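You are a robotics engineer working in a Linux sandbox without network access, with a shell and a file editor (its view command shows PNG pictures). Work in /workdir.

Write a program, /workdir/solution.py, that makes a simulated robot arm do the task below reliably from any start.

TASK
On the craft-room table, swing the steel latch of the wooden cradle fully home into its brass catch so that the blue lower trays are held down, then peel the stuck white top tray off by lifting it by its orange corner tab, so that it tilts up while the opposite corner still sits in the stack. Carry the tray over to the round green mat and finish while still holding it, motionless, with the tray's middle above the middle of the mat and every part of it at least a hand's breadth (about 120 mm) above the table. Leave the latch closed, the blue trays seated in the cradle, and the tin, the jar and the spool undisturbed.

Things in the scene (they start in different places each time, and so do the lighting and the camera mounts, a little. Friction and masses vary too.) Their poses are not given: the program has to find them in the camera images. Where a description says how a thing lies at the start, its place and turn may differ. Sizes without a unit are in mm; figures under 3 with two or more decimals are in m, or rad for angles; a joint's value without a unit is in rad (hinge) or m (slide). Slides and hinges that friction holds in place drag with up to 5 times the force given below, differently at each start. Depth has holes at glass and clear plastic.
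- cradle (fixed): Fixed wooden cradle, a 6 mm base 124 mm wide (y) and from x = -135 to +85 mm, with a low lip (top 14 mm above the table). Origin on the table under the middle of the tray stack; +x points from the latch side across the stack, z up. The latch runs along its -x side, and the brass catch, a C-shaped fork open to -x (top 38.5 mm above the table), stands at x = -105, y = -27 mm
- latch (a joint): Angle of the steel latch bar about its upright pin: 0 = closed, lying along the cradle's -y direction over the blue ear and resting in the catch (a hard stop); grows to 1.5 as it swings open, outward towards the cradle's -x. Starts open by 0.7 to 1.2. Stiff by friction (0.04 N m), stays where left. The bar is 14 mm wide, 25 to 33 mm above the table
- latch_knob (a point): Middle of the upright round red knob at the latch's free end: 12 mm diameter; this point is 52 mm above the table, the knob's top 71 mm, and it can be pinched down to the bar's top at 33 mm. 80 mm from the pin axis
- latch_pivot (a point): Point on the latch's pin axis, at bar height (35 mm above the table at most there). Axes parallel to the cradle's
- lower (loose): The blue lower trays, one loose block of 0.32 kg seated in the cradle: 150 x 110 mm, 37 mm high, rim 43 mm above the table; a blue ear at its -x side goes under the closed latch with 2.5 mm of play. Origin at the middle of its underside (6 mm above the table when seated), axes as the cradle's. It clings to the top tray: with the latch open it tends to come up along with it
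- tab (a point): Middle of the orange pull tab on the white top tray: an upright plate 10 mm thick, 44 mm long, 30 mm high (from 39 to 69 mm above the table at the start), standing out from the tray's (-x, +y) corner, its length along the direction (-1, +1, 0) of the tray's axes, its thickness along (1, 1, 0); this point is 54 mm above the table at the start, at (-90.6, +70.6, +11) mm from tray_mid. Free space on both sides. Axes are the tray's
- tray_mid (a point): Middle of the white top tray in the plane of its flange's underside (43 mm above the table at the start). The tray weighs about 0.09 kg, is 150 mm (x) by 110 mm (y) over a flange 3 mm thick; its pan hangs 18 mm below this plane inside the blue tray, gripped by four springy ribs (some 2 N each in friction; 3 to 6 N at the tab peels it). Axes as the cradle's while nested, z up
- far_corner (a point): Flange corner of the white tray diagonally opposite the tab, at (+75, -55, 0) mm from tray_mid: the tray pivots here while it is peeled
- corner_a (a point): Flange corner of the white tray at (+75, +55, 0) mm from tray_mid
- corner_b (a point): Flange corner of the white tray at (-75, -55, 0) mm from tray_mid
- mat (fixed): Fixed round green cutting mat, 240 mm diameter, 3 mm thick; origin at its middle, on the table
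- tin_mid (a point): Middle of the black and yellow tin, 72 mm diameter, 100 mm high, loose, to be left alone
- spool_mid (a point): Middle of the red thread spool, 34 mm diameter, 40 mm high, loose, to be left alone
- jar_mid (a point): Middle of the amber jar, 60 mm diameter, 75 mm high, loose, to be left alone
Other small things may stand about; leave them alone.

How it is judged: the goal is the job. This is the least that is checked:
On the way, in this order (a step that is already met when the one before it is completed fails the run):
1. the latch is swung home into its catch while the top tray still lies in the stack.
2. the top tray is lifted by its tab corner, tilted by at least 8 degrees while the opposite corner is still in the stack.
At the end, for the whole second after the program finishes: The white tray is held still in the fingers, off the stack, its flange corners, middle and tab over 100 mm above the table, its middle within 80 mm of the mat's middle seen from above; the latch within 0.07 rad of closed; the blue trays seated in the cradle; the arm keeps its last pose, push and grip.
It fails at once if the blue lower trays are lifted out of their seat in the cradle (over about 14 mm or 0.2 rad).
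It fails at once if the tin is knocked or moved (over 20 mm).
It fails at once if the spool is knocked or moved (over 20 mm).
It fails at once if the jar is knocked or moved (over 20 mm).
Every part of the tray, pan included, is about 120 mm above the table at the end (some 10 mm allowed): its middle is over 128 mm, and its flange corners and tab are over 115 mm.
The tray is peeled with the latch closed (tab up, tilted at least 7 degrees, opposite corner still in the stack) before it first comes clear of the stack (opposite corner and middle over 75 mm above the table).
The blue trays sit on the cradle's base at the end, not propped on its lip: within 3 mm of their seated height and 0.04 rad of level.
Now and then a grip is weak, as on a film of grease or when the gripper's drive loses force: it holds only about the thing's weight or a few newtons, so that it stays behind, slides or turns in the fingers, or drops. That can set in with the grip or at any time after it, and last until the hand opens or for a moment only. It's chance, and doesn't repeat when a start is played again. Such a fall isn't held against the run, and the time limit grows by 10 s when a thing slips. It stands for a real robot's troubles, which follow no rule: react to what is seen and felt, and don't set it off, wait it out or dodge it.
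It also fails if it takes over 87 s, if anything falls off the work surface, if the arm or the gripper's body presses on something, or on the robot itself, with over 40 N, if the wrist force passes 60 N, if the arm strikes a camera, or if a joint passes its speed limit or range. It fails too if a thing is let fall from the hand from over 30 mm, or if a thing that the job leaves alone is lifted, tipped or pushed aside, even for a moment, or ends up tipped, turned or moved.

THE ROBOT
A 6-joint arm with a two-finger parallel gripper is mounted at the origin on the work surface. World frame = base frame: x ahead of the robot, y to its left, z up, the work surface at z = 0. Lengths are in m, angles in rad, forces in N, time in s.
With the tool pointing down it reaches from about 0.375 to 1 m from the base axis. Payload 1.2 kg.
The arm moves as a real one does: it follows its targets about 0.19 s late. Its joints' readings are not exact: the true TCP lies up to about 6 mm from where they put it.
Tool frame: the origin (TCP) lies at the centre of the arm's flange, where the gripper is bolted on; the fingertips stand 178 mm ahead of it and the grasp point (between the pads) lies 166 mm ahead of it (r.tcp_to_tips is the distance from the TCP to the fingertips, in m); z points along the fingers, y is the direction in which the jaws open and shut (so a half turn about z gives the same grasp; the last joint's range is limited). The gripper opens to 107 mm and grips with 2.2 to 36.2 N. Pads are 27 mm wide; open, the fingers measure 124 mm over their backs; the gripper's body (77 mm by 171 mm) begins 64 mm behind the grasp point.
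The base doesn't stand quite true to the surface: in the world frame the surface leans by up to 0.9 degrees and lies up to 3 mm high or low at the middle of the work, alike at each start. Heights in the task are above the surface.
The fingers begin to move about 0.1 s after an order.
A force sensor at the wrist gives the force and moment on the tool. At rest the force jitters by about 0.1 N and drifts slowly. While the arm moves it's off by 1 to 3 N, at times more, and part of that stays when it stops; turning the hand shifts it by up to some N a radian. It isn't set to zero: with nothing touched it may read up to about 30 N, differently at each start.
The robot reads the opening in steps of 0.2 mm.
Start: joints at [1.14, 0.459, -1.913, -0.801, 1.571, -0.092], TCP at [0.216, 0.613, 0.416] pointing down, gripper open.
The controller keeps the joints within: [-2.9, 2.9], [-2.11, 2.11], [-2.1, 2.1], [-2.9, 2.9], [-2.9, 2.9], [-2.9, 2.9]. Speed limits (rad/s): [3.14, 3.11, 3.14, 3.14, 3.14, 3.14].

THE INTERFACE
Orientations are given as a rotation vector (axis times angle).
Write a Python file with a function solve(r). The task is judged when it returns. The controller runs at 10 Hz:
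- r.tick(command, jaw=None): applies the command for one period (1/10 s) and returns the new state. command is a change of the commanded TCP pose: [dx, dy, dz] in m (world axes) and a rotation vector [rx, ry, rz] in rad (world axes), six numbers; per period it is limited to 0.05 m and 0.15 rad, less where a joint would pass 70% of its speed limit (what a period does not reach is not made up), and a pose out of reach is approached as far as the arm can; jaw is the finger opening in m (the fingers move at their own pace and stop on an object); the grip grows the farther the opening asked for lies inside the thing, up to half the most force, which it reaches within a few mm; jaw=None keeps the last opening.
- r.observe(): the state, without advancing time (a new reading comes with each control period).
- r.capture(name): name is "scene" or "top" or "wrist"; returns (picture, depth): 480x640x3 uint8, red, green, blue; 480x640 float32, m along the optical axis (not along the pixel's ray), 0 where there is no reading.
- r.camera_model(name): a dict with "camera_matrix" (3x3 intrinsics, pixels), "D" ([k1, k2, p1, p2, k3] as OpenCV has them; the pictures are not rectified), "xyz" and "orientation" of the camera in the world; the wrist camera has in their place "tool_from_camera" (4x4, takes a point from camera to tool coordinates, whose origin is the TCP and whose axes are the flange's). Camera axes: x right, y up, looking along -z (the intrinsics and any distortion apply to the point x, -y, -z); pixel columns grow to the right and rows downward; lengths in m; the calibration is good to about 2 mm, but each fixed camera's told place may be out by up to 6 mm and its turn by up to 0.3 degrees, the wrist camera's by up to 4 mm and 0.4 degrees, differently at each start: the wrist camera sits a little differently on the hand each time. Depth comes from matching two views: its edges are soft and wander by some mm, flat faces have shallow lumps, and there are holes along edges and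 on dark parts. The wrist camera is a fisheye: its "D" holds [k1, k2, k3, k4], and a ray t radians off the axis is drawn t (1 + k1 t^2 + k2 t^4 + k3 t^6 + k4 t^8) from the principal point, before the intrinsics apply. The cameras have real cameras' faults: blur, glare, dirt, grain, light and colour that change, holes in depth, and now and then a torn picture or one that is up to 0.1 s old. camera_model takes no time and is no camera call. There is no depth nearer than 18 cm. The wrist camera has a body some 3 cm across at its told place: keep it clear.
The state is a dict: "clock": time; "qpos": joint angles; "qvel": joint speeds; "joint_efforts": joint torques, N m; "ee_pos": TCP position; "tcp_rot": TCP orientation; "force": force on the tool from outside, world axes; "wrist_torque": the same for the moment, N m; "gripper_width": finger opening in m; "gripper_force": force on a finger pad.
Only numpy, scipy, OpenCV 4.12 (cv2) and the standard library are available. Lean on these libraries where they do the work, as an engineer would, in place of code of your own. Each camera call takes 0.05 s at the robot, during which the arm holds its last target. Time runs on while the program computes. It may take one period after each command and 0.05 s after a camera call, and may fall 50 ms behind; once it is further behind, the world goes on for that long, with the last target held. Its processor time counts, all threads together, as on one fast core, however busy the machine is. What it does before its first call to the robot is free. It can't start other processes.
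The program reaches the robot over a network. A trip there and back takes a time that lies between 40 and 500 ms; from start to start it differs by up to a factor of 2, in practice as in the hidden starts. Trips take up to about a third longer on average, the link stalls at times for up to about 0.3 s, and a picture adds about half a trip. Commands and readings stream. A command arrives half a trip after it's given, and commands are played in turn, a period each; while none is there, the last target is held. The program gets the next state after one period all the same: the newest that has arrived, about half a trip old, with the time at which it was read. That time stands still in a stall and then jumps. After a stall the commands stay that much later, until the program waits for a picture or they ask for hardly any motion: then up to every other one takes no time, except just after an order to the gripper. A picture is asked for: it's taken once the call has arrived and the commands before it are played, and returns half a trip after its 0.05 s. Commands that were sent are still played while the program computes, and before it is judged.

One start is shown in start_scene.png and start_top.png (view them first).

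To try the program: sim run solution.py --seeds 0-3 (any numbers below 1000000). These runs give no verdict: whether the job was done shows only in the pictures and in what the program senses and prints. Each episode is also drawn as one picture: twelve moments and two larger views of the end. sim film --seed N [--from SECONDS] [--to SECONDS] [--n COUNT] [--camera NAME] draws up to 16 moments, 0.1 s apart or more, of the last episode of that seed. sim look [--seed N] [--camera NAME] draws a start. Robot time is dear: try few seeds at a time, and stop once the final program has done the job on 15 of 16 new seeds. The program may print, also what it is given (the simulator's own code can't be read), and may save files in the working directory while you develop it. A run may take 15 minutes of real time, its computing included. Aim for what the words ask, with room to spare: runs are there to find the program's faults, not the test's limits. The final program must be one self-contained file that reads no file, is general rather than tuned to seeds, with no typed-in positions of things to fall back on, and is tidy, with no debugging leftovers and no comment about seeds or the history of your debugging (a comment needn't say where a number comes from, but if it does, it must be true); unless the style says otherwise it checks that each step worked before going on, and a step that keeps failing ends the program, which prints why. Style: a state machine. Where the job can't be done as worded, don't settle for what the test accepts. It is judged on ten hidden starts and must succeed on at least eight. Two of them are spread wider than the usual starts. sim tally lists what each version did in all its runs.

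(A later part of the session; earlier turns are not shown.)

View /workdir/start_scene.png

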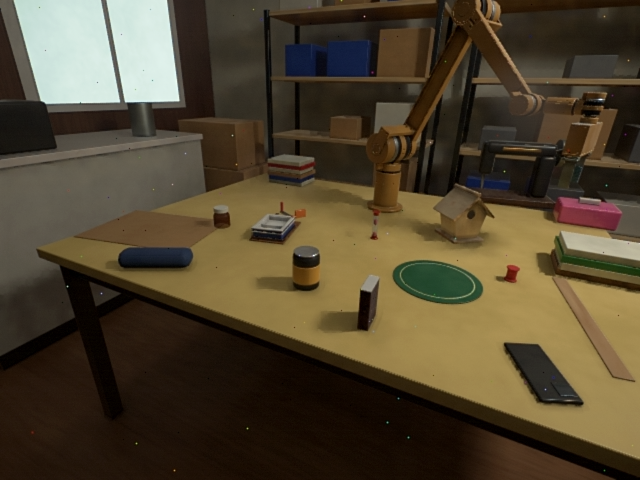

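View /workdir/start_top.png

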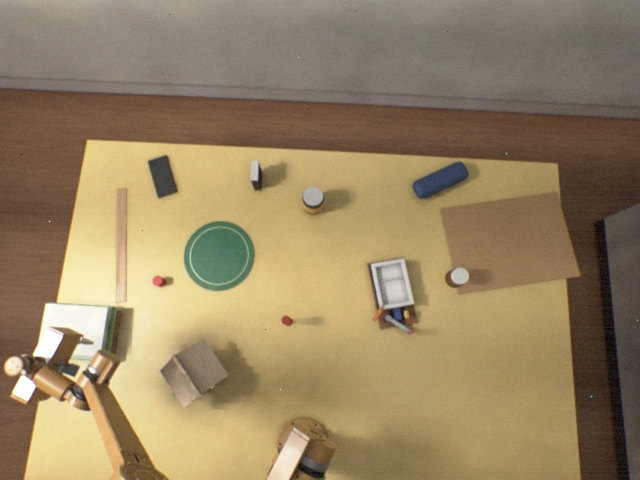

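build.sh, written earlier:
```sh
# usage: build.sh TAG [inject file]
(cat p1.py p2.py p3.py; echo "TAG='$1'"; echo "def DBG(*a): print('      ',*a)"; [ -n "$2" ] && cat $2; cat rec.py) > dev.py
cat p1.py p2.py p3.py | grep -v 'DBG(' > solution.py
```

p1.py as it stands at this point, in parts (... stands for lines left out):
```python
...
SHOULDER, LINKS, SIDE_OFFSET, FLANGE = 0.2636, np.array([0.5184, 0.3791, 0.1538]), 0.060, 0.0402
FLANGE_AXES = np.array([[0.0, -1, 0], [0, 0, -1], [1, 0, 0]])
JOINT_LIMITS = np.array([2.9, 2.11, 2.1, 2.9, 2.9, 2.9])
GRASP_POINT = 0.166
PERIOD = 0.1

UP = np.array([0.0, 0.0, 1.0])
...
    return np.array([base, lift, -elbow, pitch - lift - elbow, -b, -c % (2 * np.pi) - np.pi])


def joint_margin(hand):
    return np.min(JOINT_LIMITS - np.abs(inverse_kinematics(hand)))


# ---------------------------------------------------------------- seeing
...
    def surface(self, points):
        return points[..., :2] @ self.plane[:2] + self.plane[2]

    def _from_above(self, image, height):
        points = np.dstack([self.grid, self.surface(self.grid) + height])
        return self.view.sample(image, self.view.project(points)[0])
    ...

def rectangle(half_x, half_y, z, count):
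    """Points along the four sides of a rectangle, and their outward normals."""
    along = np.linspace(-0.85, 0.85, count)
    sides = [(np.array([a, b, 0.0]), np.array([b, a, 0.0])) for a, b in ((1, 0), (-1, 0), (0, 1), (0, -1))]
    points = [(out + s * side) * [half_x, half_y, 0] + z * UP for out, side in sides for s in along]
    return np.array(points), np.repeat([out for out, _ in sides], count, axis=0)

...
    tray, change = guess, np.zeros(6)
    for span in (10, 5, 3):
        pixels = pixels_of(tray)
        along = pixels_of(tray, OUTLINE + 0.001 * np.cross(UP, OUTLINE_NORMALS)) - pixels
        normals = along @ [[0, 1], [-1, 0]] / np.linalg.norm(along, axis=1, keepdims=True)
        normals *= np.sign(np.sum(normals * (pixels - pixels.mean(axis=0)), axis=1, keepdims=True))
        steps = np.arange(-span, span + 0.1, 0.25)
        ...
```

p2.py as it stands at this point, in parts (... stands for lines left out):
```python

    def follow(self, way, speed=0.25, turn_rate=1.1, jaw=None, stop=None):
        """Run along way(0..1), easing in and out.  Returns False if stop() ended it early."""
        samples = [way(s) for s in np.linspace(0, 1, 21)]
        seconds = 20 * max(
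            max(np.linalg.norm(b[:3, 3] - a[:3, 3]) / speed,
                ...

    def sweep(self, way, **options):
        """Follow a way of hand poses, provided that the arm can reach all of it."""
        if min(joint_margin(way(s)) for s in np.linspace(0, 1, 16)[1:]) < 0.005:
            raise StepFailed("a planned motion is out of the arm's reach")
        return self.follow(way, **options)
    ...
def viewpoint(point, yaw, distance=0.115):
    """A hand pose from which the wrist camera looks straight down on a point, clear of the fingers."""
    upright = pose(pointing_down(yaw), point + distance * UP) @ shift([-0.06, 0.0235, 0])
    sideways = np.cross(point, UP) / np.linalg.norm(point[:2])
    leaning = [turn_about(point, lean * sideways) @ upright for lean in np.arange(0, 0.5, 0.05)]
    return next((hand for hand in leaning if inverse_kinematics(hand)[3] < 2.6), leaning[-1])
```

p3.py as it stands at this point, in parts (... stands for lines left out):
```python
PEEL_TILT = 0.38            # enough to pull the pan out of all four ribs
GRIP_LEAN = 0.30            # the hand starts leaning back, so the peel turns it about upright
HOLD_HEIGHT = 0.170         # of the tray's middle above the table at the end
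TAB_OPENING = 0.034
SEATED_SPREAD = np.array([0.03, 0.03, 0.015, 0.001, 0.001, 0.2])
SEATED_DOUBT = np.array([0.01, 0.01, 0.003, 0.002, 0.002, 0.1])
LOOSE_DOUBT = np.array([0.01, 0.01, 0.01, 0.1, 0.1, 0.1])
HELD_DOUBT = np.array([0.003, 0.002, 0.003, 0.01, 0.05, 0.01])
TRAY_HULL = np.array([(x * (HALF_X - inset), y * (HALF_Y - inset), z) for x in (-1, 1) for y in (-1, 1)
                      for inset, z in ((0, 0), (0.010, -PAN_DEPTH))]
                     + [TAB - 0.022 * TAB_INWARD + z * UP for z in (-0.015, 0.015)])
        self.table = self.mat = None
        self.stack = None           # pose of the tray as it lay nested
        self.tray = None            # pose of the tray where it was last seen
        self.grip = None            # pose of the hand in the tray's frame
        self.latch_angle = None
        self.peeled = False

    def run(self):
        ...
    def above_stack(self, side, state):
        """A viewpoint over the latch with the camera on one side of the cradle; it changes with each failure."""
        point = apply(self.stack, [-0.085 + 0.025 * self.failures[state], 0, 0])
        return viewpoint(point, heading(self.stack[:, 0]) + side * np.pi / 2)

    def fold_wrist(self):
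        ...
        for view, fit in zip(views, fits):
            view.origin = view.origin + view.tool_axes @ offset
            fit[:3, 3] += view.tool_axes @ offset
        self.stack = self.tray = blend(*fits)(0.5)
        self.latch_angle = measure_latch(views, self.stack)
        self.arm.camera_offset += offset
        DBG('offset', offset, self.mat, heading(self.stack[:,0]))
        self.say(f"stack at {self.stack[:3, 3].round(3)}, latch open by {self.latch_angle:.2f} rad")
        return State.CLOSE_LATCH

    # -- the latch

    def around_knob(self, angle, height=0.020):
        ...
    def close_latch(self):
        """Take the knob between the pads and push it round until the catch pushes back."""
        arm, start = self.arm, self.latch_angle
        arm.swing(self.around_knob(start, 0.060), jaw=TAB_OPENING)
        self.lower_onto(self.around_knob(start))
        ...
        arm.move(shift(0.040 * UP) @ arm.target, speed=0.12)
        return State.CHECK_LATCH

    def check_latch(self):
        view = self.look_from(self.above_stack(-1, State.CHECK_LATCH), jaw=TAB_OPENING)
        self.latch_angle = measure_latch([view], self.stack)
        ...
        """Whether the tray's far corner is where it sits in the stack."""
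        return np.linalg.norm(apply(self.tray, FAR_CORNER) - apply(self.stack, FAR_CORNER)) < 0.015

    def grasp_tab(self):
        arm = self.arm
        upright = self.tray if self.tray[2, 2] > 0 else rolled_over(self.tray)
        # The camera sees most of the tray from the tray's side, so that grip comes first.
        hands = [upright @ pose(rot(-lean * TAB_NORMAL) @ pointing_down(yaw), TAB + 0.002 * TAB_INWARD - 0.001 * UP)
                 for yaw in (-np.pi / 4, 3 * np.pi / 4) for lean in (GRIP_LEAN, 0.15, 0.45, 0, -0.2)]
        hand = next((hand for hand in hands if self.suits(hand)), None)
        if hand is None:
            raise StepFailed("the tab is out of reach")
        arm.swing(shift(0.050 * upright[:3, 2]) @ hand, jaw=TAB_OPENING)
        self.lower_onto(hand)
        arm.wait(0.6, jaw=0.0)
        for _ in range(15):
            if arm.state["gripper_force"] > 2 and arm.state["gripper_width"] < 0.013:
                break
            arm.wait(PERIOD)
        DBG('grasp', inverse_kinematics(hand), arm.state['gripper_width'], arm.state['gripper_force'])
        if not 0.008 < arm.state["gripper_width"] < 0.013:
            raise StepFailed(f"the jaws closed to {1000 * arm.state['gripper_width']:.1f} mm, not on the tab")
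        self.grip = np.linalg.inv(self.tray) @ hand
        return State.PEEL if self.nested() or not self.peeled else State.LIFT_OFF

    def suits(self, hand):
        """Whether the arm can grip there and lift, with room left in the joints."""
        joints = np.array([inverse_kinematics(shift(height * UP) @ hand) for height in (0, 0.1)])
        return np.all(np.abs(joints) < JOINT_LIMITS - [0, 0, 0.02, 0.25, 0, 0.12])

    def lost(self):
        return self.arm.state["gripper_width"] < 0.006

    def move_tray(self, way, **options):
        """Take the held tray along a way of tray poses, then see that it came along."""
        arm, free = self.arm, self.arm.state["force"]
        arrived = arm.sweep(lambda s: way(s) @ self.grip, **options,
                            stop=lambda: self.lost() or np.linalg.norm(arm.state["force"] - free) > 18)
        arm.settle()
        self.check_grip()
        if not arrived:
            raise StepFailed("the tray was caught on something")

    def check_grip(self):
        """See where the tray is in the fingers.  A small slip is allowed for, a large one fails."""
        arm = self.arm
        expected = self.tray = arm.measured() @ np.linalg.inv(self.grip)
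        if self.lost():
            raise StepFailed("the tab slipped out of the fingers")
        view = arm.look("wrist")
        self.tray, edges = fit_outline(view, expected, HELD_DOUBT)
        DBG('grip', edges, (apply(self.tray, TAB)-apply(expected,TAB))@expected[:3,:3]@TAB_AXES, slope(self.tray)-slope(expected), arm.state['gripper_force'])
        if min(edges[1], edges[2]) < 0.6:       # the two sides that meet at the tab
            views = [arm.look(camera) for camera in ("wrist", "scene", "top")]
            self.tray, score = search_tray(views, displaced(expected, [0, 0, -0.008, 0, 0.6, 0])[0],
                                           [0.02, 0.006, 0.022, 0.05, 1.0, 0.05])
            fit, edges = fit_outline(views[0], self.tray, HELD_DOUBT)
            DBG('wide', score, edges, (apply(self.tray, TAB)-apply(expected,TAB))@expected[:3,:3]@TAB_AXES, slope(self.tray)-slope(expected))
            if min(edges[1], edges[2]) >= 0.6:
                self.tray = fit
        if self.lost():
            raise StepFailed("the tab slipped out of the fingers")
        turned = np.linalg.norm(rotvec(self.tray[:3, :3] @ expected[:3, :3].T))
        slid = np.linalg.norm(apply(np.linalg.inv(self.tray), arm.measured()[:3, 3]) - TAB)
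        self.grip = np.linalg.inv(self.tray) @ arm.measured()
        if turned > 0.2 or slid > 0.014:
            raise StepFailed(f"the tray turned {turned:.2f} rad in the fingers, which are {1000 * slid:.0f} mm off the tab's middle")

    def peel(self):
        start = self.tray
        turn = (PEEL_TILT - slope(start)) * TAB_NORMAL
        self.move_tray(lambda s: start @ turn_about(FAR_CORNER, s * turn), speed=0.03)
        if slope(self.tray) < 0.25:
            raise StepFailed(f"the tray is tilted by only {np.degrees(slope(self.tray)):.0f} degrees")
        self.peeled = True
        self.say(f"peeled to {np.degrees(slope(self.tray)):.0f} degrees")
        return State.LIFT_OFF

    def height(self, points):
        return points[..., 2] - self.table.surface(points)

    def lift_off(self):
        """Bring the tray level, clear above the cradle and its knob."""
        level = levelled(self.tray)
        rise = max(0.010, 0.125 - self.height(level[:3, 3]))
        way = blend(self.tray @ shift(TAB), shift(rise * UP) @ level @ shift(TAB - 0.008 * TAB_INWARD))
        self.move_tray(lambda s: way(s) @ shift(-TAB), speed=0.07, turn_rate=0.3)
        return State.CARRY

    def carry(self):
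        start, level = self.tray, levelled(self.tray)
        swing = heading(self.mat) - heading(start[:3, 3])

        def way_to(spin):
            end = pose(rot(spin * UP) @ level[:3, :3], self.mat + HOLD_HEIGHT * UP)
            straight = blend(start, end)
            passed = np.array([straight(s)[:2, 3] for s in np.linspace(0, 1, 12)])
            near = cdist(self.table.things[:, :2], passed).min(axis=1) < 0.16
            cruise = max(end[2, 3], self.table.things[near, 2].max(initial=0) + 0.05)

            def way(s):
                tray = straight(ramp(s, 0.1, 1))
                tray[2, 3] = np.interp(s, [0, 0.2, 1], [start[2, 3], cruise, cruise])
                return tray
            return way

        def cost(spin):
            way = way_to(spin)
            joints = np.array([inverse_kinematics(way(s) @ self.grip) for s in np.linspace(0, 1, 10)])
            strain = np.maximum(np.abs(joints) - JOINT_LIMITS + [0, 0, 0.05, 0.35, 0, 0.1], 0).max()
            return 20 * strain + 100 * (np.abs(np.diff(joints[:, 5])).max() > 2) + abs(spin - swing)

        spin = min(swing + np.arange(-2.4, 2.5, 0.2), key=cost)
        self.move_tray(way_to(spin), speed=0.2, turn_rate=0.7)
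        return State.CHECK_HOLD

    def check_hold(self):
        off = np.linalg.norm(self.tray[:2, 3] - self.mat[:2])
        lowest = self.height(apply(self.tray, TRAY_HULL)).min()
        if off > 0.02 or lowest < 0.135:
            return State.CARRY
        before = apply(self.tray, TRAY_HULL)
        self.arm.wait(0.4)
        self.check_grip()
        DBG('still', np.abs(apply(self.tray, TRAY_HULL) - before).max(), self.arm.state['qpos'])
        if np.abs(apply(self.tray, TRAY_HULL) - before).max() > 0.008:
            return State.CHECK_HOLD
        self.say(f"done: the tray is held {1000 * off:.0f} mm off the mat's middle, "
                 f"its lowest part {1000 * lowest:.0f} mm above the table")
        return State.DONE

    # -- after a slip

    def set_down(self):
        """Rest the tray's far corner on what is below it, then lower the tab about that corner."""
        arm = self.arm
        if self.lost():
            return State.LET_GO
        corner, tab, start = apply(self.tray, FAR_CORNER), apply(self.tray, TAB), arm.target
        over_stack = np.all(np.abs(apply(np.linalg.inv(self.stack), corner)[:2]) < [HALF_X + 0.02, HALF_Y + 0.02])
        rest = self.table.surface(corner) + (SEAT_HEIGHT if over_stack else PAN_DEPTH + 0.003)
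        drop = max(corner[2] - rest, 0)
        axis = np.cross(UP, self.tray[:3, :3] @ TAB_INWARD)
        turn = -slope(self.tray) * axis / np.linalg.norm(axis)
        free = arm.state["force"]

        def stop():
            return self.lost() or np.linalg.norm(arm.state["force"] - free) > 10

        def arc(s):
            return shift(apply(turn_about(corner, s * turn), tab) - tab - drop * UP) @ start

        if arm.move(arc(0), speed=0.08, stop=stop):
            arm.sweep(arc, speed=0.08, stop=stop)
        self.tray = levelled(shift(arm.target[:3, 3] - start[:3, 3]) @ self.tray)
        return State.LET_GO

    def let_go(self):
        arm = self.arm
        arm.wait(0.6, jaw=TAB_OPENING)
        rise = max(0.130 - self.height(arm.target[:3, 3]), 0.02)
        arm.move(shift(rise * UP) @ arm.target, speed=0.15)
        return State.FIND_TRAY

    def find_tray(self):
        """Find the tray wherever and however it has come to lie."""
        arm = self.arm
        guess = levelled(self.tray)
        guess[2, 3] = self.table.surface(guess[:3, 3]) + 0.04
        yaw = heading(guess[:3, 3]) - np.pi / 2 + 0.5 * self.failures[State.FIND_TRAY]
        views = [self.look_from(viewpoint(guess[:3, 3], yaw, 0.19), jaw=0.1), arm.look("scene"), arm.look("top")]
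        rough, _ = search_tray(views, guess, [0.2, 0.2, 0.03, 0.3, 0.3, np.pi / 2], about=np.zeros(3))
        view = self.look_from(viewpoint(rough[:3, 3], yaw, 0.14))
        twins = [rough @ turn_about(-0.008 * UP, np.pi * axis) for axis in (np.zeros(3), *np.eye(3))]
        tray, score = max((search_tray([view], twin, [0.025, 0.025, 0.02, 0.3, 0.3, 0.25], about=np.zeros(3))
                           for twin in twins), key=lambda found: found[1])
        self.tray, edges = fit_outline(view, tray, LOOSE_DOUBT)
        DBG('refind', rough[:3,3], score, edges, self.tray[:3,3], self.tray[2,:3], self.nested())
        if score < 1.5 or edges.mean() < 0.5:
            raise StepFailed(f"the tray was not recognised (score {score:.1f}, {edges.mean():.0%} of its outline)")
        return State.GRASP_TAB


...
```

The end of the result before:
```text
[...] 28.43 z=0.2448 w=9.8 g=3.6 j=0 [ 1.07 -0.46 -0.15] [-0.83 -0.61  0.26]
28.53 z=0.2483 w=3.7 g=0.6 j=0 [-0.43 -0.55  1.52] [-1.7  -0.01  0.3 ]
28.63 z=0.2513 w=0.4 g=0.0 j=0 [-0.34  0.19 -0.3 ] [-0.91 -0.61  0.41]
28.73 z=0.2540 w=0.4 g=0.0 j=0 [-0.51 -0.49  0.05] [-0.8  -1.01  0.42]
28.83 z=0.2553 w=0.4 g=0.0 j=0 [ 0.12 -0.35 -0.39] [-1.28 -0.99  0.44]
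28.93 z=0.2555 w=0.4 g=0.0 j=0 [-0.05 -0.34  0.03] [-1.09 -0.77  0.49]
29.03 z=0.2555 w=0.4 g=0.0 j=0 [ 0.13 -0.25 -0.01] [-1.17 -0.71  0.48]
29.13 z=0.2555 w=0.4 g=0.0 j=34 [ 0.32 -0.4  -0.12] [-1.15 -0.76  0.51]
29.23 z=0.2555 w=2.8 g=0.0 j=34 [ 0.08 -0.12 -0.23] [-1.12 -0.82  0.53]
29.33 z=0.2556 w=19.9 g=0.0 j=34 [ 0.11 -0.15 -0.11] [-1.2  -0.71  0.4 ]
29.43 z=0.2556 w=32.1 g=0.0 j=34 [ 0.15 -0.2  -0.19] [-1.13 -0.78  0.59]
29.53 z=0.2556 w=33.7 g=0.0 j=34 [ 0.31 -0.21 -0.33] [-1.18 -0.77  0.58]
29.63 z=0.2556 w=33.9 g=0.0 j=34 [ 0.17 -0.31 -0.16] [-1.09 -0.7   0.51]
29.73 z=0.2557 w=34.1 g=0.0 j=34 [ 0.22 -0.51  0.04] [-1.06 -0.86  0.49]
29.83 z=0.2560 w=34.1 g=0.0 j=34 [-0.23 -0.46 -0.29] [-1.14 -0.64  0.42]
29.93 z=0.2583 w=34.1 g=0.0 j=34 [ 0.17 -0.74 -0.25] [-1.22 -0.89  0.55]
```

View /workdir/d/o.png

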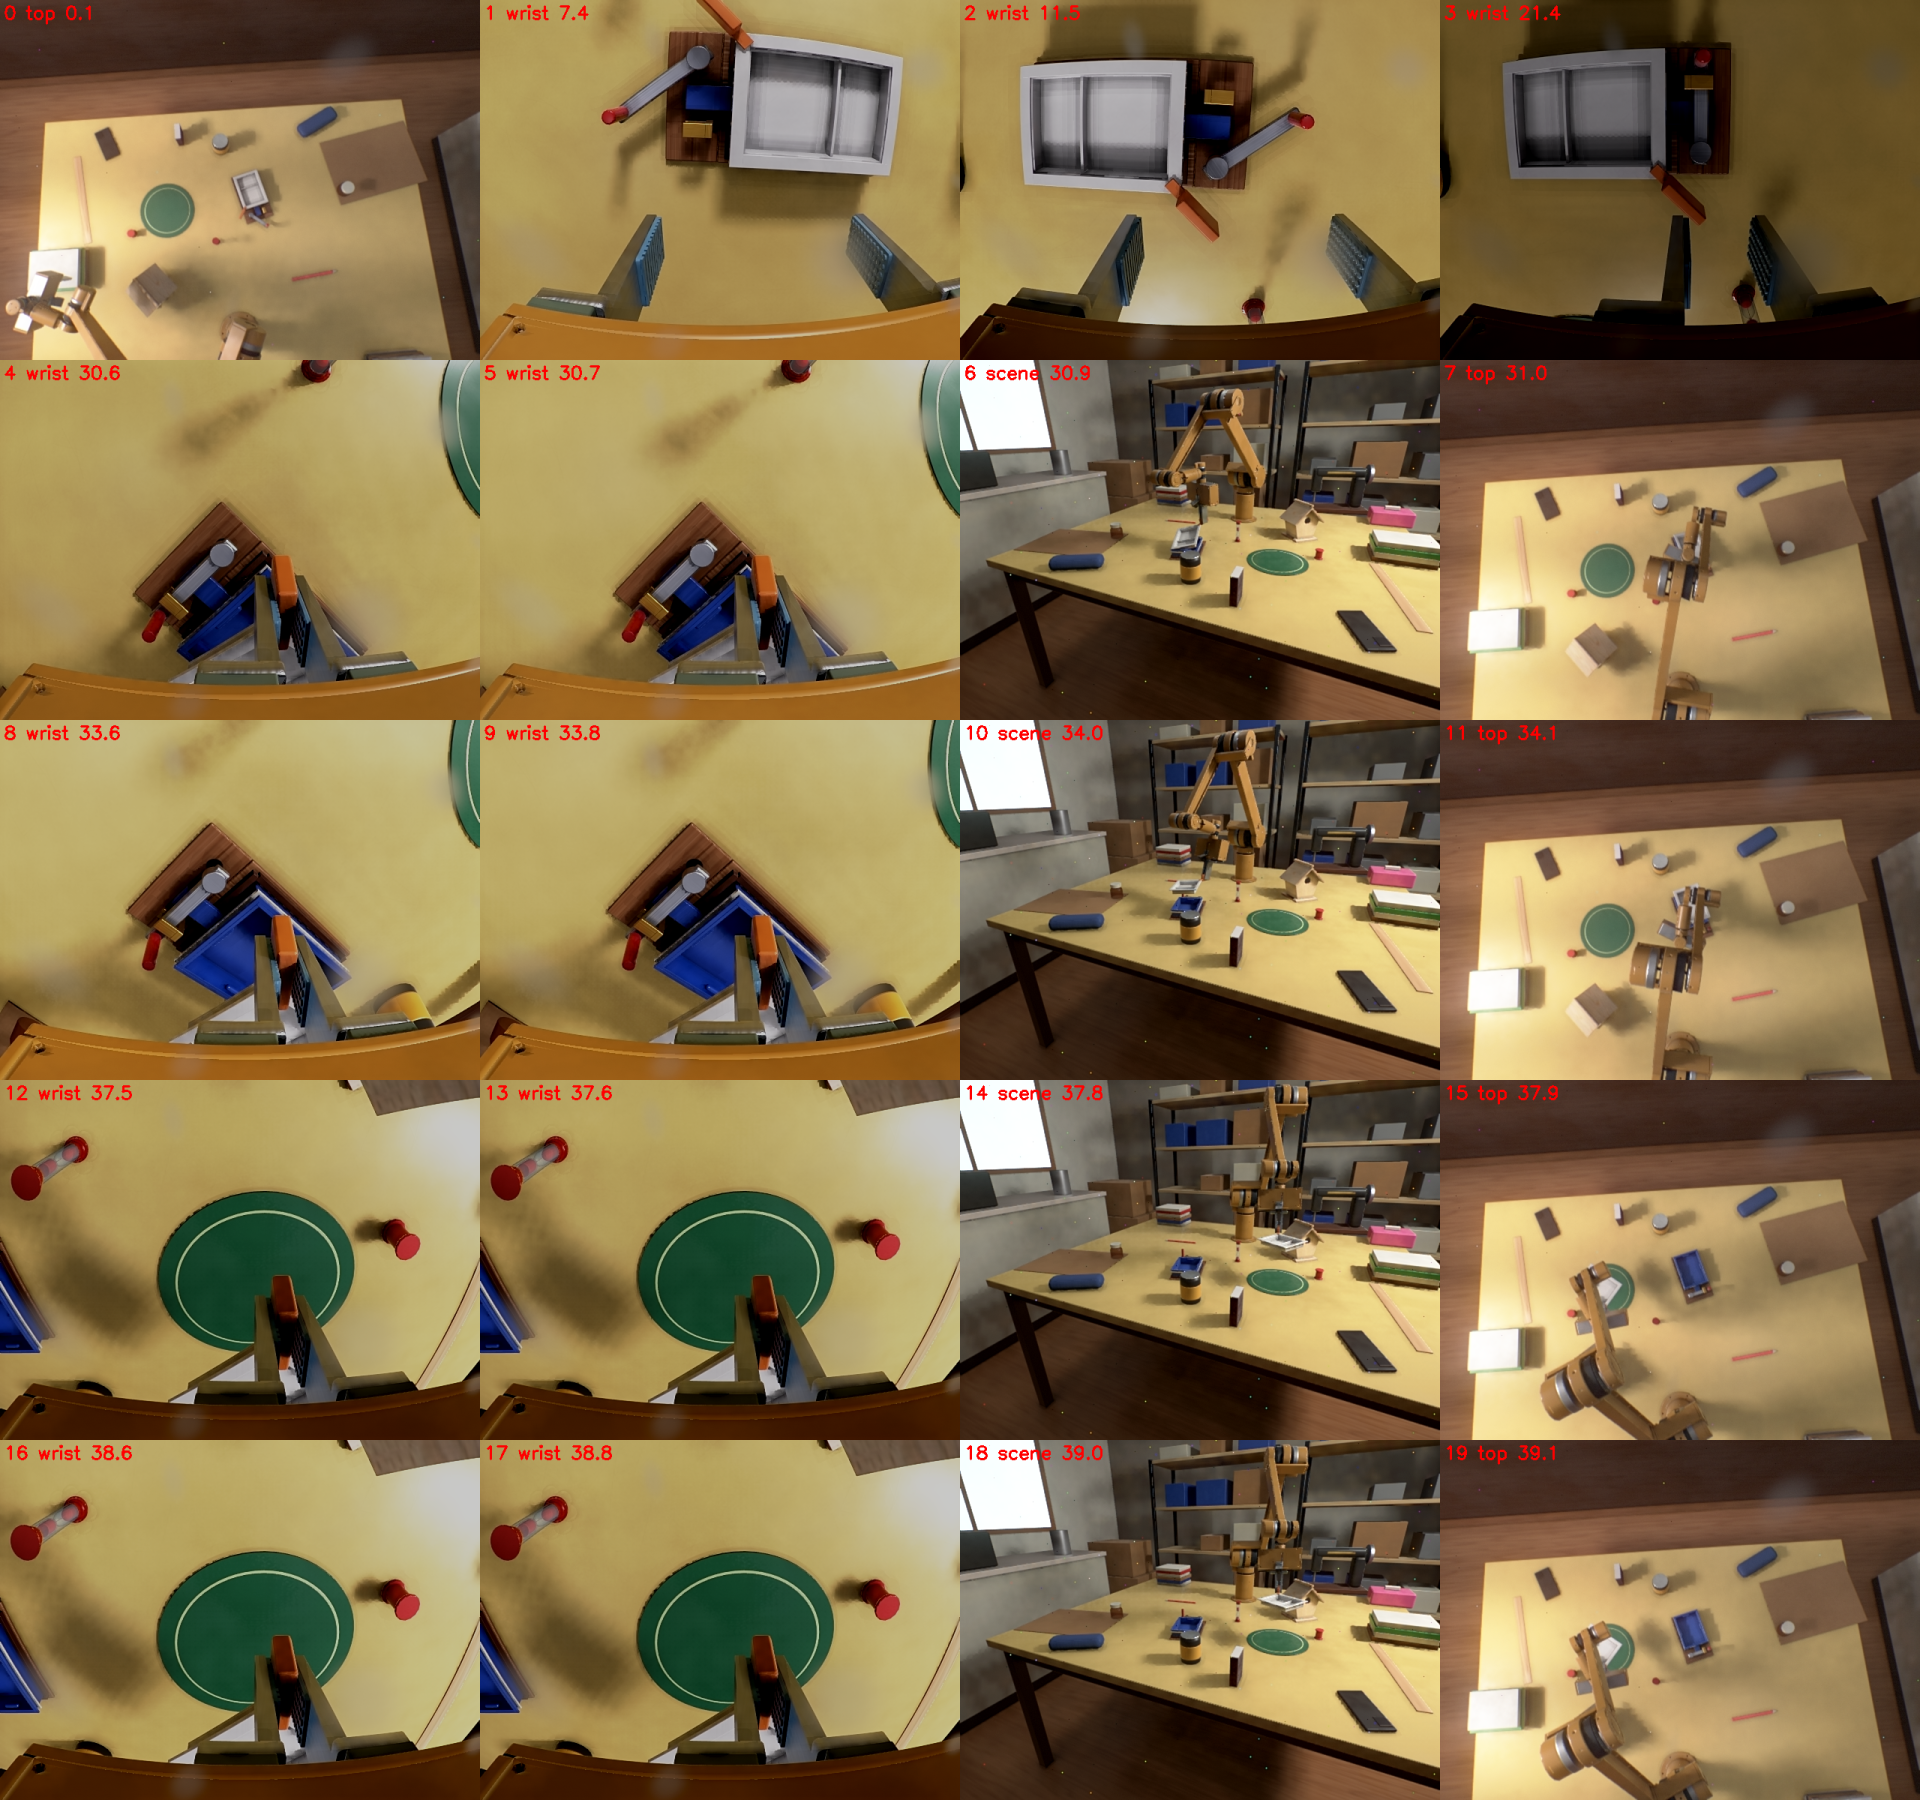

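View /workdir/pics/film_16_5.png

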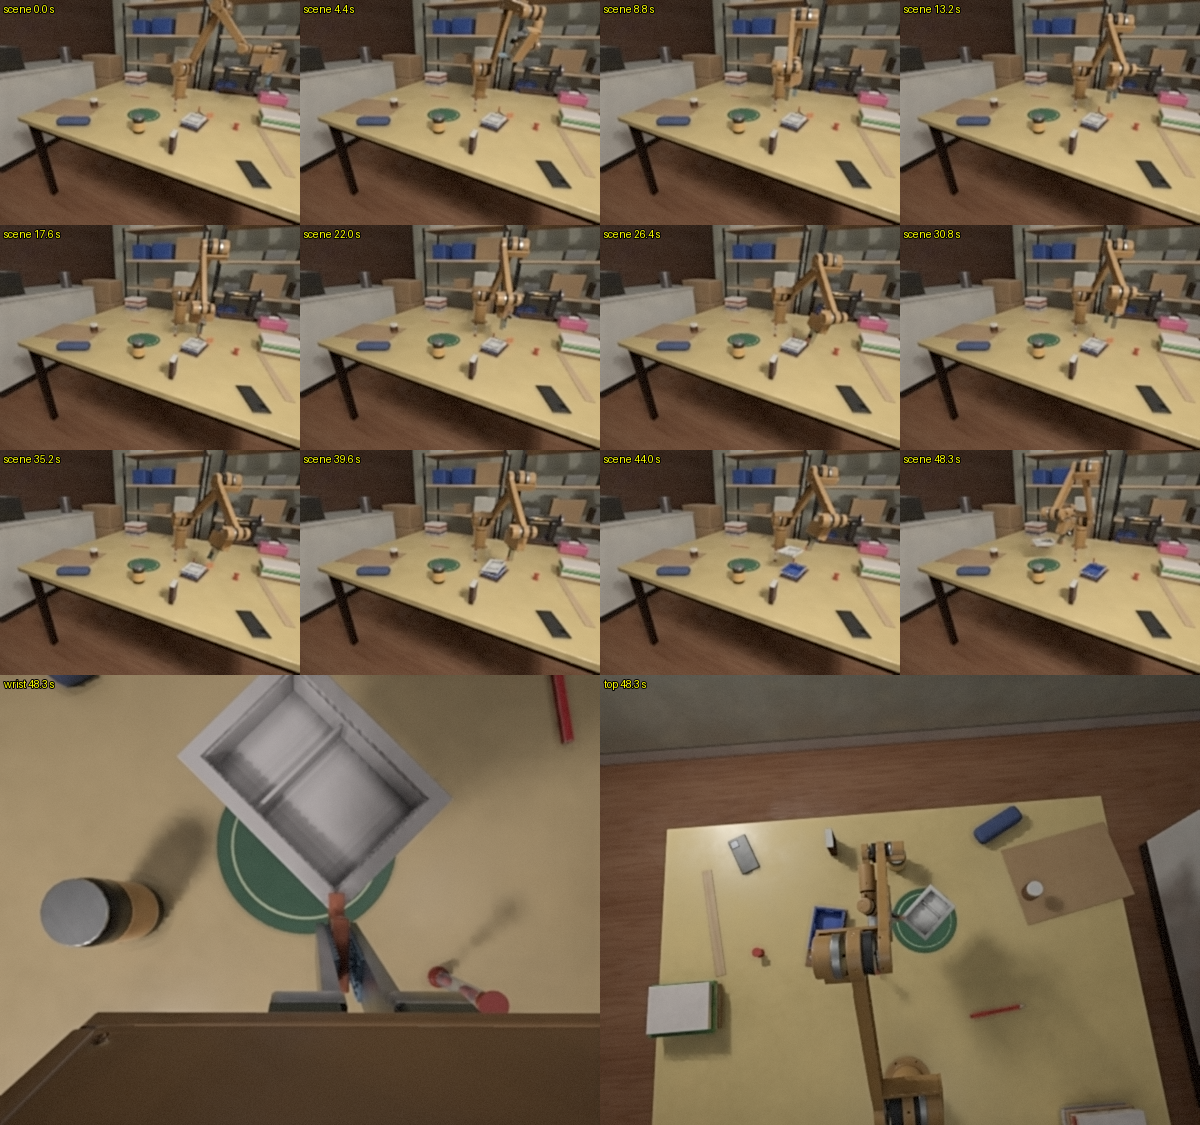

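```bash
cd /workdir; python3 - <<'E'
s=open('p1.py').read()
s=s.replace('''    def _from_above(''','''    def correct(self, offset):
        """Shift the map by the offset found between it and the wrist camera's measurement."""
        self.plane[2] += offset[2]
        self.things += offset

    def _from_above(''')
s=s.replace('''def joint_margin(hand):
    return np.min(JOINT_LIMITS - np.abs(inverse_kinematics(hand)))
''','''def strain(hands, reserve=JOINT_RESERVE):
    """How far, at worst, a series of hand poses takes a joint into the reserve kept from its limit."""
    joints = np.array([inverse_kinematics(hand) for hand in hands])
    wraps = np.abs(np.diff(joints[:, 5], prepend=joints[0, 5])).max() > np.pi
    return max(np.max(np.abs(joints) - JOINT_LIMITS + reserve), 0) + wraps


def along(way, count=12):
    return [way(s) for s in np.linspace(0, 1, count)]


def eased(hand, point, most):
    """The hand pose leant about a point, towards or away from the base, as little as the joints need."""
    sideways = np.cross(point, UP) / np.linalg.norm(point[:2])
    sideways *= 1 if inverse_kinematics(hand)[2] > -1.9 else -1
    for lean in np.arange(0, most, 0.01):
        leant = turn_about(point, lean * sideways) @ hand
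        if np.all((np.abs(inverse_kinematics(leant)) < JOINT_LIMITS - JOINT_RESERVE)[2:4]):
            break
    return leant
''')
s=s.replace("GRASP_POINT = 0.166\n","JOINT_RESERVE = np.array([0.05, 0.05, 0.04, 0.30, 0.05, 0.08])\nGRASP_POINT = 0.166\n")
s=s.replace("along = np.linspace(-0.85","stations = np.linspace(-0.85").replace("for s in along]","for s in stations]")
s=s.replace("        along = pixels_of","        tangents = pixels_of").replace("along @ [[0, 1], [-1, 0]] / np.linalg.norm(along,","tangents @ [[0, 1], [-1, 0]] / np.linalg.norm(tangents,")
open('p1.py','w').write(s)
s=open('p2.py').read()
s=s.replace("samples = [way(s) for s in np.linspace(0, 1, 21)]","samples = along(way, 21)")
s=s.replace("if min(joint_margin(way(s)) for s in np.linspace(0, 1, 16)[1:]) < 0.005:","if strain(along(way)[1:], reserve=0.003) > 0:")
a=s.index("    sideways = np.cross")
s=s[:a]+"    return eased(upright, point, 0.55)\n"
open('p2.py','w').write(s)

s=open('p3.py').read()
def rep(a,b):
    global s
    assert a in s,a
    s=s.replace(a,b)
def between(a,b,new):
    global s
    i=s.index(a); j=s.index(b,i); s=s[:i]+new+s[j:]
rep("TAB_OPENING = 0.034\n","""TRAVEL_HEIGHT = 0.135       # of the grasp point between steps
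OPEN_JAW, KNOB_JAW = 0.034, 0.016
FIRM_GRIP = 10.0            # pad force; a sound grip on the tab gives 18 N
CLEARANCE = 0.020           # wanted between the hand and things that are to be left alone
""")
s=s.replace("TAB_OPENING","OPEN_JAW").replace("jaw=0.016","jaw=KNOB_JAW")
rep("""        self.grip = None            # pose of the hand in the tray's frame
""","""        self.grip = None            # pose of the hand in the tray's frame
        self.first_grip = None      # the same when the jaws closed
""")
rep("""        return viewpoint(point, heading(self.stack[:, 0]) + side * np.pi / 2)""",
"""        askew = heading(rot(-heading(point) * UP) @ self.stack[:3, 0])
        return viewpoint(point, heading(point) + np.clip(askew, -0.8, 0.8) + side * np.pi / 2)""")
rep("""        self.stack = self.tray = blend(*fits)(0.5)
        self.latch_angle = measure_latch(views, self.stack)
        self.arm.camera_offset += offset
""","""        stack = blend(*fits)(0.5)
        self.latch_angle = measure_latch(views, stack)
        self.arm.camera_offset = offset
        self.table.correct(stack[:3, 3] - self.stack[:3, 3])
        self.mat = self.mat + stack[:3, 3] - self.stack[:3, 3]
        self.stack = self.tray = stack
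""")
between("    # -- the latch","    def check_latch",'''    # -- moving among the things

    def height(self, points):
        return points[..., 2] - self.table.surface(points)

    def raised(self, hand):
        return shift(max(TRAVEL_HEIGHT - self.height(hand[:3, 3]), 0) * UP) @ hand

    def bystanders(self):
        """Points on the things that stand on the table, apart from the cradle."""
        local = apply(np.linalg.inv(self.stack), self.table.things)
        return self.table.things[(np.abs(local[:, 0] + 0.05) > 0.16) | (np.abs(local[:, 1] - 0.015) > 0.095)]

    def intrusion(self, hand):
        """How far the hand reaches into the clearance around other things."""
        local = apply(np.linalg.inv(hand), self.bystanders())
        gaps = [np.linalg.norm(np.maximum(np.abs(local - middle) - half, 0), axis=1) for middle, half in HAND_BOXES]
        return CLEARANCE - np.min(gaps, initial=CLEARANCE)

    def approach(self, hand, direction):
        """Bring the open fingers down to a hand pose against a direction, backing off if they land on something."""
        arm, above = self.arm, shift(0.035 * direction) @ hand
        arm.swing(eased(self.raised(above), self.raised(above)[:3, 3], 0.4), jaw=OPEN_JAW)
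        arm.move(above, speed=0.15)
        arm.settle()
        free = arm.wait(0.2)
        if arm.move(hand, speed=0.025, stop=lambda: arm.state["force"][2] - free[2] > 7):
            arm.settle()
            if arm.wait(0.2)[2] - free[2] < 7:
                return
        arm.move(above, speed=0.1)
        raise StepFailed("the fingers landed on something")

    # -- the latch

    def close_latch(self):
        """Take the knob between the pads and push it round until the catch pushes back."""
        arm, start = self.arm, self.latch_angle

        def around_knob(angle, side):
            hand = self.stack @ pose(pointing_down(side * np.pi / 2 - angle), knob_position(np.array(angle)) + 0.020 * UP)
            return eased(hand, hand[:3, 3], 0.25)

        side = min((-1, 1), key=lambda side: strain(along(lambda s: around_knob(start - s * (start + 0.16), side))))
        self.approach(around_knob(start, side), UP)
        arm.wait(0.3, jaw=KNOB_JAW)
        free, pushed = arm.state["force"], 0.0
        if arm.sweep(lambda s: around_knob(start - s * (start + 0.02), side), speed=0.045,
                     stop=lambda: np.linalg.norm(arm.state["force"] - free) > 15):
            arm.wait(0.3)
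            for angle in np.arange(-0.024, -0.16, -0.004):
                arm.step(around_knob(angle, side))
                pushed = (free - arm.state["force"]) @ self.stack[:3, 0]
                if pushed > 7:
                    break
            arm.move(around_knob(0.0, side), jaw=0.026)
        DBG('push', side, angle, pushed, arm.state['gripper_force'])
        arm.move(shift(0.040 * UP) @ arm.target, speed=0.12, jaw=0.026)
        if pushed < 7:
            raise StepFailed("the latch was not felt to meet its stop")
        return State.CHECK_LATCH

''')
between("    def grasp_tab","    def peel(",'''    def grasp_tab(self):
        arm = self.arm
        upright = self.tray if self.tray[2, 2] > 0 else rolled_over(self.tray)
        # The camera sees most of the tray from the tray's side, so those grips come first.
        hands = [upright @ pose(rot(-lean * TAB_NORMAL) @ pointing_down(yaw), TAB + 0.002 * TAB_INWARD - 0.001 * UP)
                 for yaw in (-np.pi / 4, 3 * np.pi / 4) for lean in (GRIP_LEAN, 0.15, 0.45, 0, 0.6, -0.2)]
        lift = turn_about(apply(self.tray, FAR_CORNER), (PEEL_TILT - slope(self.tray)) * upright[:3, :3] @ TAB_NORMAL)
        if self.peeled and not self.nested():
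            lift = np.eye(4)

        def cost(hand):
            path = [self.raised(hand), hand, lift @ hand, self.raised(hand)]
            return strain(path) + 10 * strain(path, reserve=0.02) + 30 * self.intrusion(hand)

        hand = min(hands, key=cost)
        if self.intrusion(hand) >= CLEARANCE:
            raise StepFailed("there is no room for the hand at the tab")
        self.approach(hand, upright[:3, 2])
        arm.wait(0.6, jaw=0.0)
        for _ in range(10):
            if self.firm():
                break
            arm.wait(PERIOD)
        DBG('grasp', inverse_kinematics(hand), arm.state['gripper_width'], arm.state['gripper_force'], self.intrusion(hand))
        if not self.firm():
            raise StepFailed(f"no firm grip on the tab ({1000 * arm.state['gripper_width']:.1f} mm, "
                             f"{arm.state['gripper_force']:.0f} N)")
        self.grip = self.first_grip = np.linalg.inv(self.tray) @ hand
        return State.PEEL if self.nested() or not self.peeled else State.LIFT_OFF

    def lost(self):
        return self.arm.state["gripper_width"] < 0.006

    def firm(self):
        return 0.008 < self.arm.state["gripper_width"] < 0.014 and self.arm.state["gripper_force"] > FIRM_GRIP

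    def move_tray(self, way, **options):
        """Take the held tray along a way of tray poses and see that it came along.

        Stops short, returning False, if the grip falters or the tray catches on something.
        """
        arm, free = self.arm, self.arm.state["force"]
        arrived = arm.sweep(lambda s: way(s) @ self.grip, **options,
                            stop=lambda: not self.firm() or np.linalg.norm(arm.state["force"] - free) > 15)
        arm.settle()
        self.check_grip()
        if np.linalg.norm(arm.state["force"] - free) > 12:
            raise StepFailed("the tray is caught on something")
        return arrived

    def see_held_tray(self, expected):
        """The held tray's pose: from its outline if the wrist camera shows that, else roughly from all cameras."""
        def outline(view, guess):
            fit, edges = fit_outline(view, guess, HELD_DOUBT)
            DBG('  outline', edges, (apply(fit, TAB)-apply(expected,TAB))@expected[:3,:3]@TAB_AXES, slope(fit)-slope(expected))
            return fit if min(edges[1], edges[2]) > 0.7 else None       # the two sides that meet at the tab

        fit = outline(self.arm.look("wrist"), expected)
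        if fit is not None:
            return fit
        views = [self.arm.look(camera) for camera in ("wrist", "scene", "top")]
        rough, score = search_tray(views, displaced(expected, [0, 0, -0.006, 0, 0.6, 0])[0],
                                   [0.02, 0.006, 0.02, 0.05, 1.0, 0.05])
        DBG('  wide', score, (apply(rough, TAB)-apply(expected,TAB))@expected[:3,:3]@TAB_AXES, slope(rough)-slope(expected))
        fit = outline(views[0], rough)
        if fit is not None:
            return fit
        moved = np.linalg.norm(apply(rough, TRAY_HULL) - apply(expected, TRAY_HULL), axis=1).max()
        return rough if moved > 0.022 else expected

    def check_grip(self):
        """See where the tray is in the fingers.  A small slip is allowed for, a large one fails."""
        hand = self.arm.measured()
        self.tray = hand @ np.linalg.inv(self.grip)
        if not self.lost():
            self.tray = self.see_held_tray(self.tray)
        if self.lost():
            raise StepFailed("the tab slipped out of the fingers")
        self.grip = np.linalg.inv(self.tray) @ hand
        turned = np.linalg.norm(rotvec(self.grip[:3, :3] @ self.first_grip[:3, :3].T))
        slid = np.linalg.norm(self.grip[:3, 3] - self.first_grip[:3, 3])
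        if turned > 0.25 or slid > 0.014:
            raise StepFailed(f"the tray turned {turned:.2f} rad and slid {1000 * slid:.0f} mm in the fingers")
        if not self.firm():
            raise StepFailed(f"the grip is down to {self.arm.state['gripper_force']:.0f} N")

''')
between("    def peel(","    def lift_off",'''    def peel(self):
        """Lift the tab, turning the tray about its far corner, which stays in the stack."""
        start = self.tray
        turn = (PEEL_TILT - slope(start)) * TAB_NORMAL
        self.move_tray(lambda s: start @ turn_about(FAR_CORNER, s * turn), speed=0.03)
        if slope(self.tray) < PEEL_TILT - 0.08:
            return State.PEEL
        self.peeled = True
        self.say(f"peeled to {np.degrees(slope(self.tray)):.0f} degrees")
        return State.LIFT_OFF

''')
rep('''        self.move_tray(lambda s: way(s) @ shift(-TAB), speed=0.07, turn_rate=0.3)
        return State.CARRY''','''        arrived = self.move_tray(lambda s: way(s) @ shift(-TAB), speed=0.07, turn_rate=0.3)
        return State.CARRY if arrived and abs(slope(self.tray)) < 0.08 else State.LIFT_OFF''')
between("    def carry(","    # -- after a slip",'''    def carry(self):
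        """Take the tray to above the mat, turned as suits the joints and leaves room below the hand."""
        start, level = self.tray, levelled(self.tray)
        passed = np.linspace(start[:2, 3], self.mat[:2], 12)
        near = cdist(self.table.things[:, :2], passed).min(axis=1) < 0.16
        cruise = max(self.mat[2] + HOLD_HEIGHT, self.table.things[near, 2].max(initial=0) + 0.05)
        swing = heading(self.mat) - heading(start[:3, 3])

        def way_with(spin):
            straight = blend(start, pose(rot(spin * UP) @ level[:3, :3], self.mat))

            def way(s):
                tray = straight(ramp(s, 0.1, 1))
                tray[2, 3] = np.interp(s, [0, 0.2], [start[2, 3], cruise])
                return tray
            return way

        def cost(spin):
            hands = [tray @ self.grip for tray in along(way_with(spin), 8)]
            on_mat = shift((self.mat[2] + PAN_DEPTH - cruise) * UP) @ hands[-1]
            return (10 * strain(hands) + 100 * strain(hands, reserve=0.02)
                    + 60 * self.intrusion(on_mat) + abs(spin - swing))

        spin = min(swing + np.arange(-12, 13) * 0.2, key=cost)
        return State.CHECK_HOLD if self.move_tray(way_with(spin), speed=0.2, turn_rate=0.7) else State.CARRY

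    def check_hold(self):
        """The tray must be high enough, over the mat's middle, and still from one look to the next."""
        before = apply(self.tray, TRAY_HULL)
        self.arm.wait(0.3)
        self.check_grip()
        hull = apply(self.tray, TRAY_HULL)
        off, lowest = np.linalg.norm(self.tray[:2, 3] - self.mat[:2]), self.height(hull).min()
        DBG('still', np.abs(hull - before).max(), self.arm.state['qpos'])
        if off > 0.015 or lowest < 0.138 or np.abs(hull - before).max() > 0.005:
            return State.CARRY
        self.say(f"done: the tray is held {1000 * off:.0f} mm off the mat's middle, "
                 f"its lowest part {1000 * lowest:.0f} mm above the table")
        return State.DONE

''')
between("    def set_down","    def find_tray",'''    def set_down(self):
        """Rest the tray's far corner on what is below it, then lower the tab about that corner."""
        arm = self.arm
        if self.lost():
            return State.LET_GO
        corner, tab, start = apply(self.tray, FAR_CORNER), apply(self.tray, TAB), arm.target
        over_stack = np.all(np.abs(apply(np.linalg.inv(self.stack), corner)[:2]) < [HALF_X + 0.02, HALF_Y + 0.02])
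        rest = self.table.surface(corner) + (SEAT_HEIGHT if over_stack else PAN_DEPTH + 0.003)
        axis = np.cross(UP, self.tray[:3, :3] @ TAB_INWARD)
        turn = -slope(self.tray) * axis / np.linalg.norm(axis)
        landed = shift((rest - corner[2]) * UP) @ turn_about(corner, turn) @ self.tray
        touch = min(rest - corner[2], 0)

        def arc(s, aside):
            travel = apply(turn_about(corner, s * turn), tab) - tab + s * s * aside
            return shift(travel + (touch + s * (rest - corner[2] - touch)) * UP) @ start

        def cost(aside):
            things = self.bystanders() if self.nested() or over_stack else self.table.things
            crowding = max(0.115 - cdist(things[:, :2], [(landed[:3, 3] + aside)[:2]]).min(initial=1), 0)
            return self.intrusion(arc(1, aside)) + crowding + strain([arc(1, aside)]) + 0.05 * np.linalg.norm(aside)

        asides = [rot(k * np.pi / 4 * UP) @ [size, 0, 0] for size in (0.03, 0.06, 0.09, 0.12) for k in range(8)]
        aside = min([np.zeros(3)] + ([] if over_stack else asides), key=cost)
        DBG('set down', over_stack, touch, slope(self.tray), aside)
        free = arm.state["force"]

        def stop():
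            return self.lost() or np.linalg.norm(arm.state["force"] - free) > 10

        if arm.move(arc(0, aside), speed=0.07, stop=stop):
            arm.sweep(lambda s: arc(s, aside), speed=0.06, stop=stop)
        self.tray = shift(arm.target[:3, 3] - start[:3, 3]) @ self.tray
        return State.LET_GO

    def let_go(self):
        self.arm.wait(0.6, jaw=OPEN_JAW)
        self.arm.move(self.raised(self.arm.target), speed=0.15)
        return State.FIND_TRAY

''')
rep("""its outline)")
        return State.GRASP_TAB""","""its outline)")
        return State.GRASP_TAB if self.nested() else State.CHECK_LATCH""")
rep("TRAY_HULL = ","""HAND_BOXES = [((0, 0, -0.025), (0.014, 0.030, 0.040)),      # middles and half sizes: fingers,
              ((0, 0, -0.134), (0.039, 0.086, 0.070)),      # gripper body,
              ((0.079, -0.024, -0.165), (0.017, 0.017, 0.036))]     # camera
TRAY_HULL = """)
open('p3.py','w').write(s)
E
sh build.sh c
cat > t5.py <<'E'
# planning-only dry run over a wide range of starts, with perfect perception
import dev,sys
from dev import *
dev.DBG=lambda *a:None
class Fake:
    def __init__(s): s.q=np.array([1.14,0.459,-1.913,-0.801,1.571,-0.092]); s.H=forward_kinematics(s.q); s.t=0; s.Q=[]; s.jaw=.1; s.F=np.zeros(3); s.mx=0; s.folded=False; s.low=1
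    def observe(s): return dict(qpos=s.q,qvel=np.zeros(6),clock=s.t,ee_pos=apply(s.H,-.166*UP),tcp_rot=rotvec(s.H[:3,:3]),force=s.F,gripper_width=max(s.jaw,.01),gripper_force=18)
    def tick(s,c,j=None):
        if j is not None: s.jaw=j
        p=apply(s.H,-.166*UP)+c[:3]; s.H=pose(rot(c[3:])@s.H[:3,:3],p)@shift(.166*UP); s.t+=.1
        s.mx=max(s.mx,np.linalg.norm(c[:3])/.05,np.linalg.norm(c[3:])/.15)
        q=inverse_kinematics(s.H)
        if s.folded: s.Q.append(q)
        s.q=q
        x=apply(np.linalg.inv(s.S),s.H[:3,3]); s.F=-s.S[:3,0]*max(x[0]+.102,0)*2800*(s.jaw==.016)
        return s.observe()
class J(Job):
    def say(s,t): s.log.append(t)
    def find_things(s): return State.FOLD_WRIST
    def survey(s):
        s.arm.robot.folded=True
        for side in (1,-1): s.look_from(s.above_stack(side,State.SURVEY))
        return State.CLOSE_LATCH
    def check_latch(s): s.look_from(s.above_stack(-1,State.CHECK_LATCH)); return State.GRASP_TAB
    def see_held_tray(s,e): return e
    def find_tray(s): return State.GRASP_TAB
Arm.look=lambda s,c:None
rng=np.random.default_rng(int(sys.argv[1])); away=0
for k in range(60):
    r,b,a,rm,bm,th=rng.uniform([.48,-.75,-.75,.48,-.75,.7],[.73,.75,.75,.77,.75,1.2])
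    R=Fake(); j=J(R); j.log=[]; R.S=j.stack=j.tray=pose(rot(a*UP),[r*np.cos(b),r*np.sin(b),.043]); j.mat=np.array([rm*np.cos(bm),rm*np.sin(bm),0]); j.latch_angle=th
    j.table=TableMap.__new__(TableMap); j.table.plane=np.zeros(3); j.table.things=np.array([[1.5,0,.1]]); j.run(); Q=np.array(R.Q)
    sp=np.abs(np.diff(Q,axis=0)).max()/.1
    away+= j.grip is not None and j.grip[:3,0]@TAB_INWARD<0
    if not j.log[-1].startswith('done') or len(j.log)>2 or Q[:,3].max()>2.7 or R.mx>1 or sp>2.1 or R.t>48: print(np.round([r,b,a,rm,bm,th],2),'q4 %.2f q3 %.2f q6 %.2f mx %.2f sp %.2f t %.0f'%(Q[:,3].max(),Q[:,2].min(),abs(Q[:,5]).max(),R.mx,sp,R.t),j.log[:-1][:3] if len(j.log)>2 else '')
print('away',away)
E
for i in 1 2 3; do OMP_NUM_THREADS=1 python3 t5.py $i > d/t5_$i.txt 2>&1 & done; wait; cat d/t5_*.txt
```

```text
[ 0.61  0.68 -0.53  0.76 -0.28  0.91] q4 2.59 q3 -1.43 q6 2.16 mx 0.85 sp 1.07 t 64 ['peeled to 22 degrees', "CARRY failed: a planned motion is out of the arm's reach", 'peeled to 22 degrees']
[ 0.71  0.18 -0.57  0.51 -0.05  0.75] q4 2.90 q3 -1.51 q6 2.18 mx 0.85 sp 1.02 t 32 
[ 0.64  0.17 -0.7   0.71  0.43  1.16] q4 2.88 q3 -1.46 q6 2.55 mx 0.85 sp 1.14 t 34 
[ 0.64  0.67 -0.23  0.7  -0.65  0.78] q4 2.87 q3 -1.44 q6 2.16 mx 0.85 sp 1.11 t 35 
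away 8
[ 0.65  0.08 -0.69  0.57  0.64  1.09] q4 2.70 q3 -1.45 q6 2.16 mx 0.85 sp 1.14 t 34 
[ 0.66  0.57 -0.58  0.54 -0.65  1.11] q4 2.75 q3 -1.50 q6 2.17 mx 0.86 sp 1.09 t 36 
[ 0.7   0.68 -0.49  0.52 -0.1   1.  ] q4 2.89 q3 -1.36 q6 2.18 mx 0.85 sp 1.09 t 46 ['peeled to 22 degrees', "CARRY failed: a planned motion is out of the arm's reach", 'peeled to 22 degrees']
[ 0.64  0.65 -0.22  0.67 -0.42  1.17] q4 2.78 q3 -1.44 q6 2.16 mx 0.85 sp 1.16 t 35 
away 11
[ 0.68  0.43 -0.67  0.59 -0.62  0.8 ] q4 2.79 q3 -1.31 q6 2.17 mx 0.85 sp 1.15 t 34 
[ 0.72  0.31 -0.43  0.64  0.31  0.73] q4 2.90 q3 -1.20 q6 2.18 mx 0.86 sp 1.10 t 32 ['peeled to 22 degrees', "LIFT_OFF failed: a planned motion is out of the arm's reach", "LET_GO failed: a planned motion is out of the arm's reach"]
[ 0.59  0.66 -0.57  0.75 -0.68  1.17] q4 2.59 q3 -1.50 q6 2.15 mx 0.85 sp 1.13 t 64 ['peeled to 22 degrees', "CARRY failed: a planned motion is out of the arm's reach", 'peeled to 22 degrees']
away 17
```

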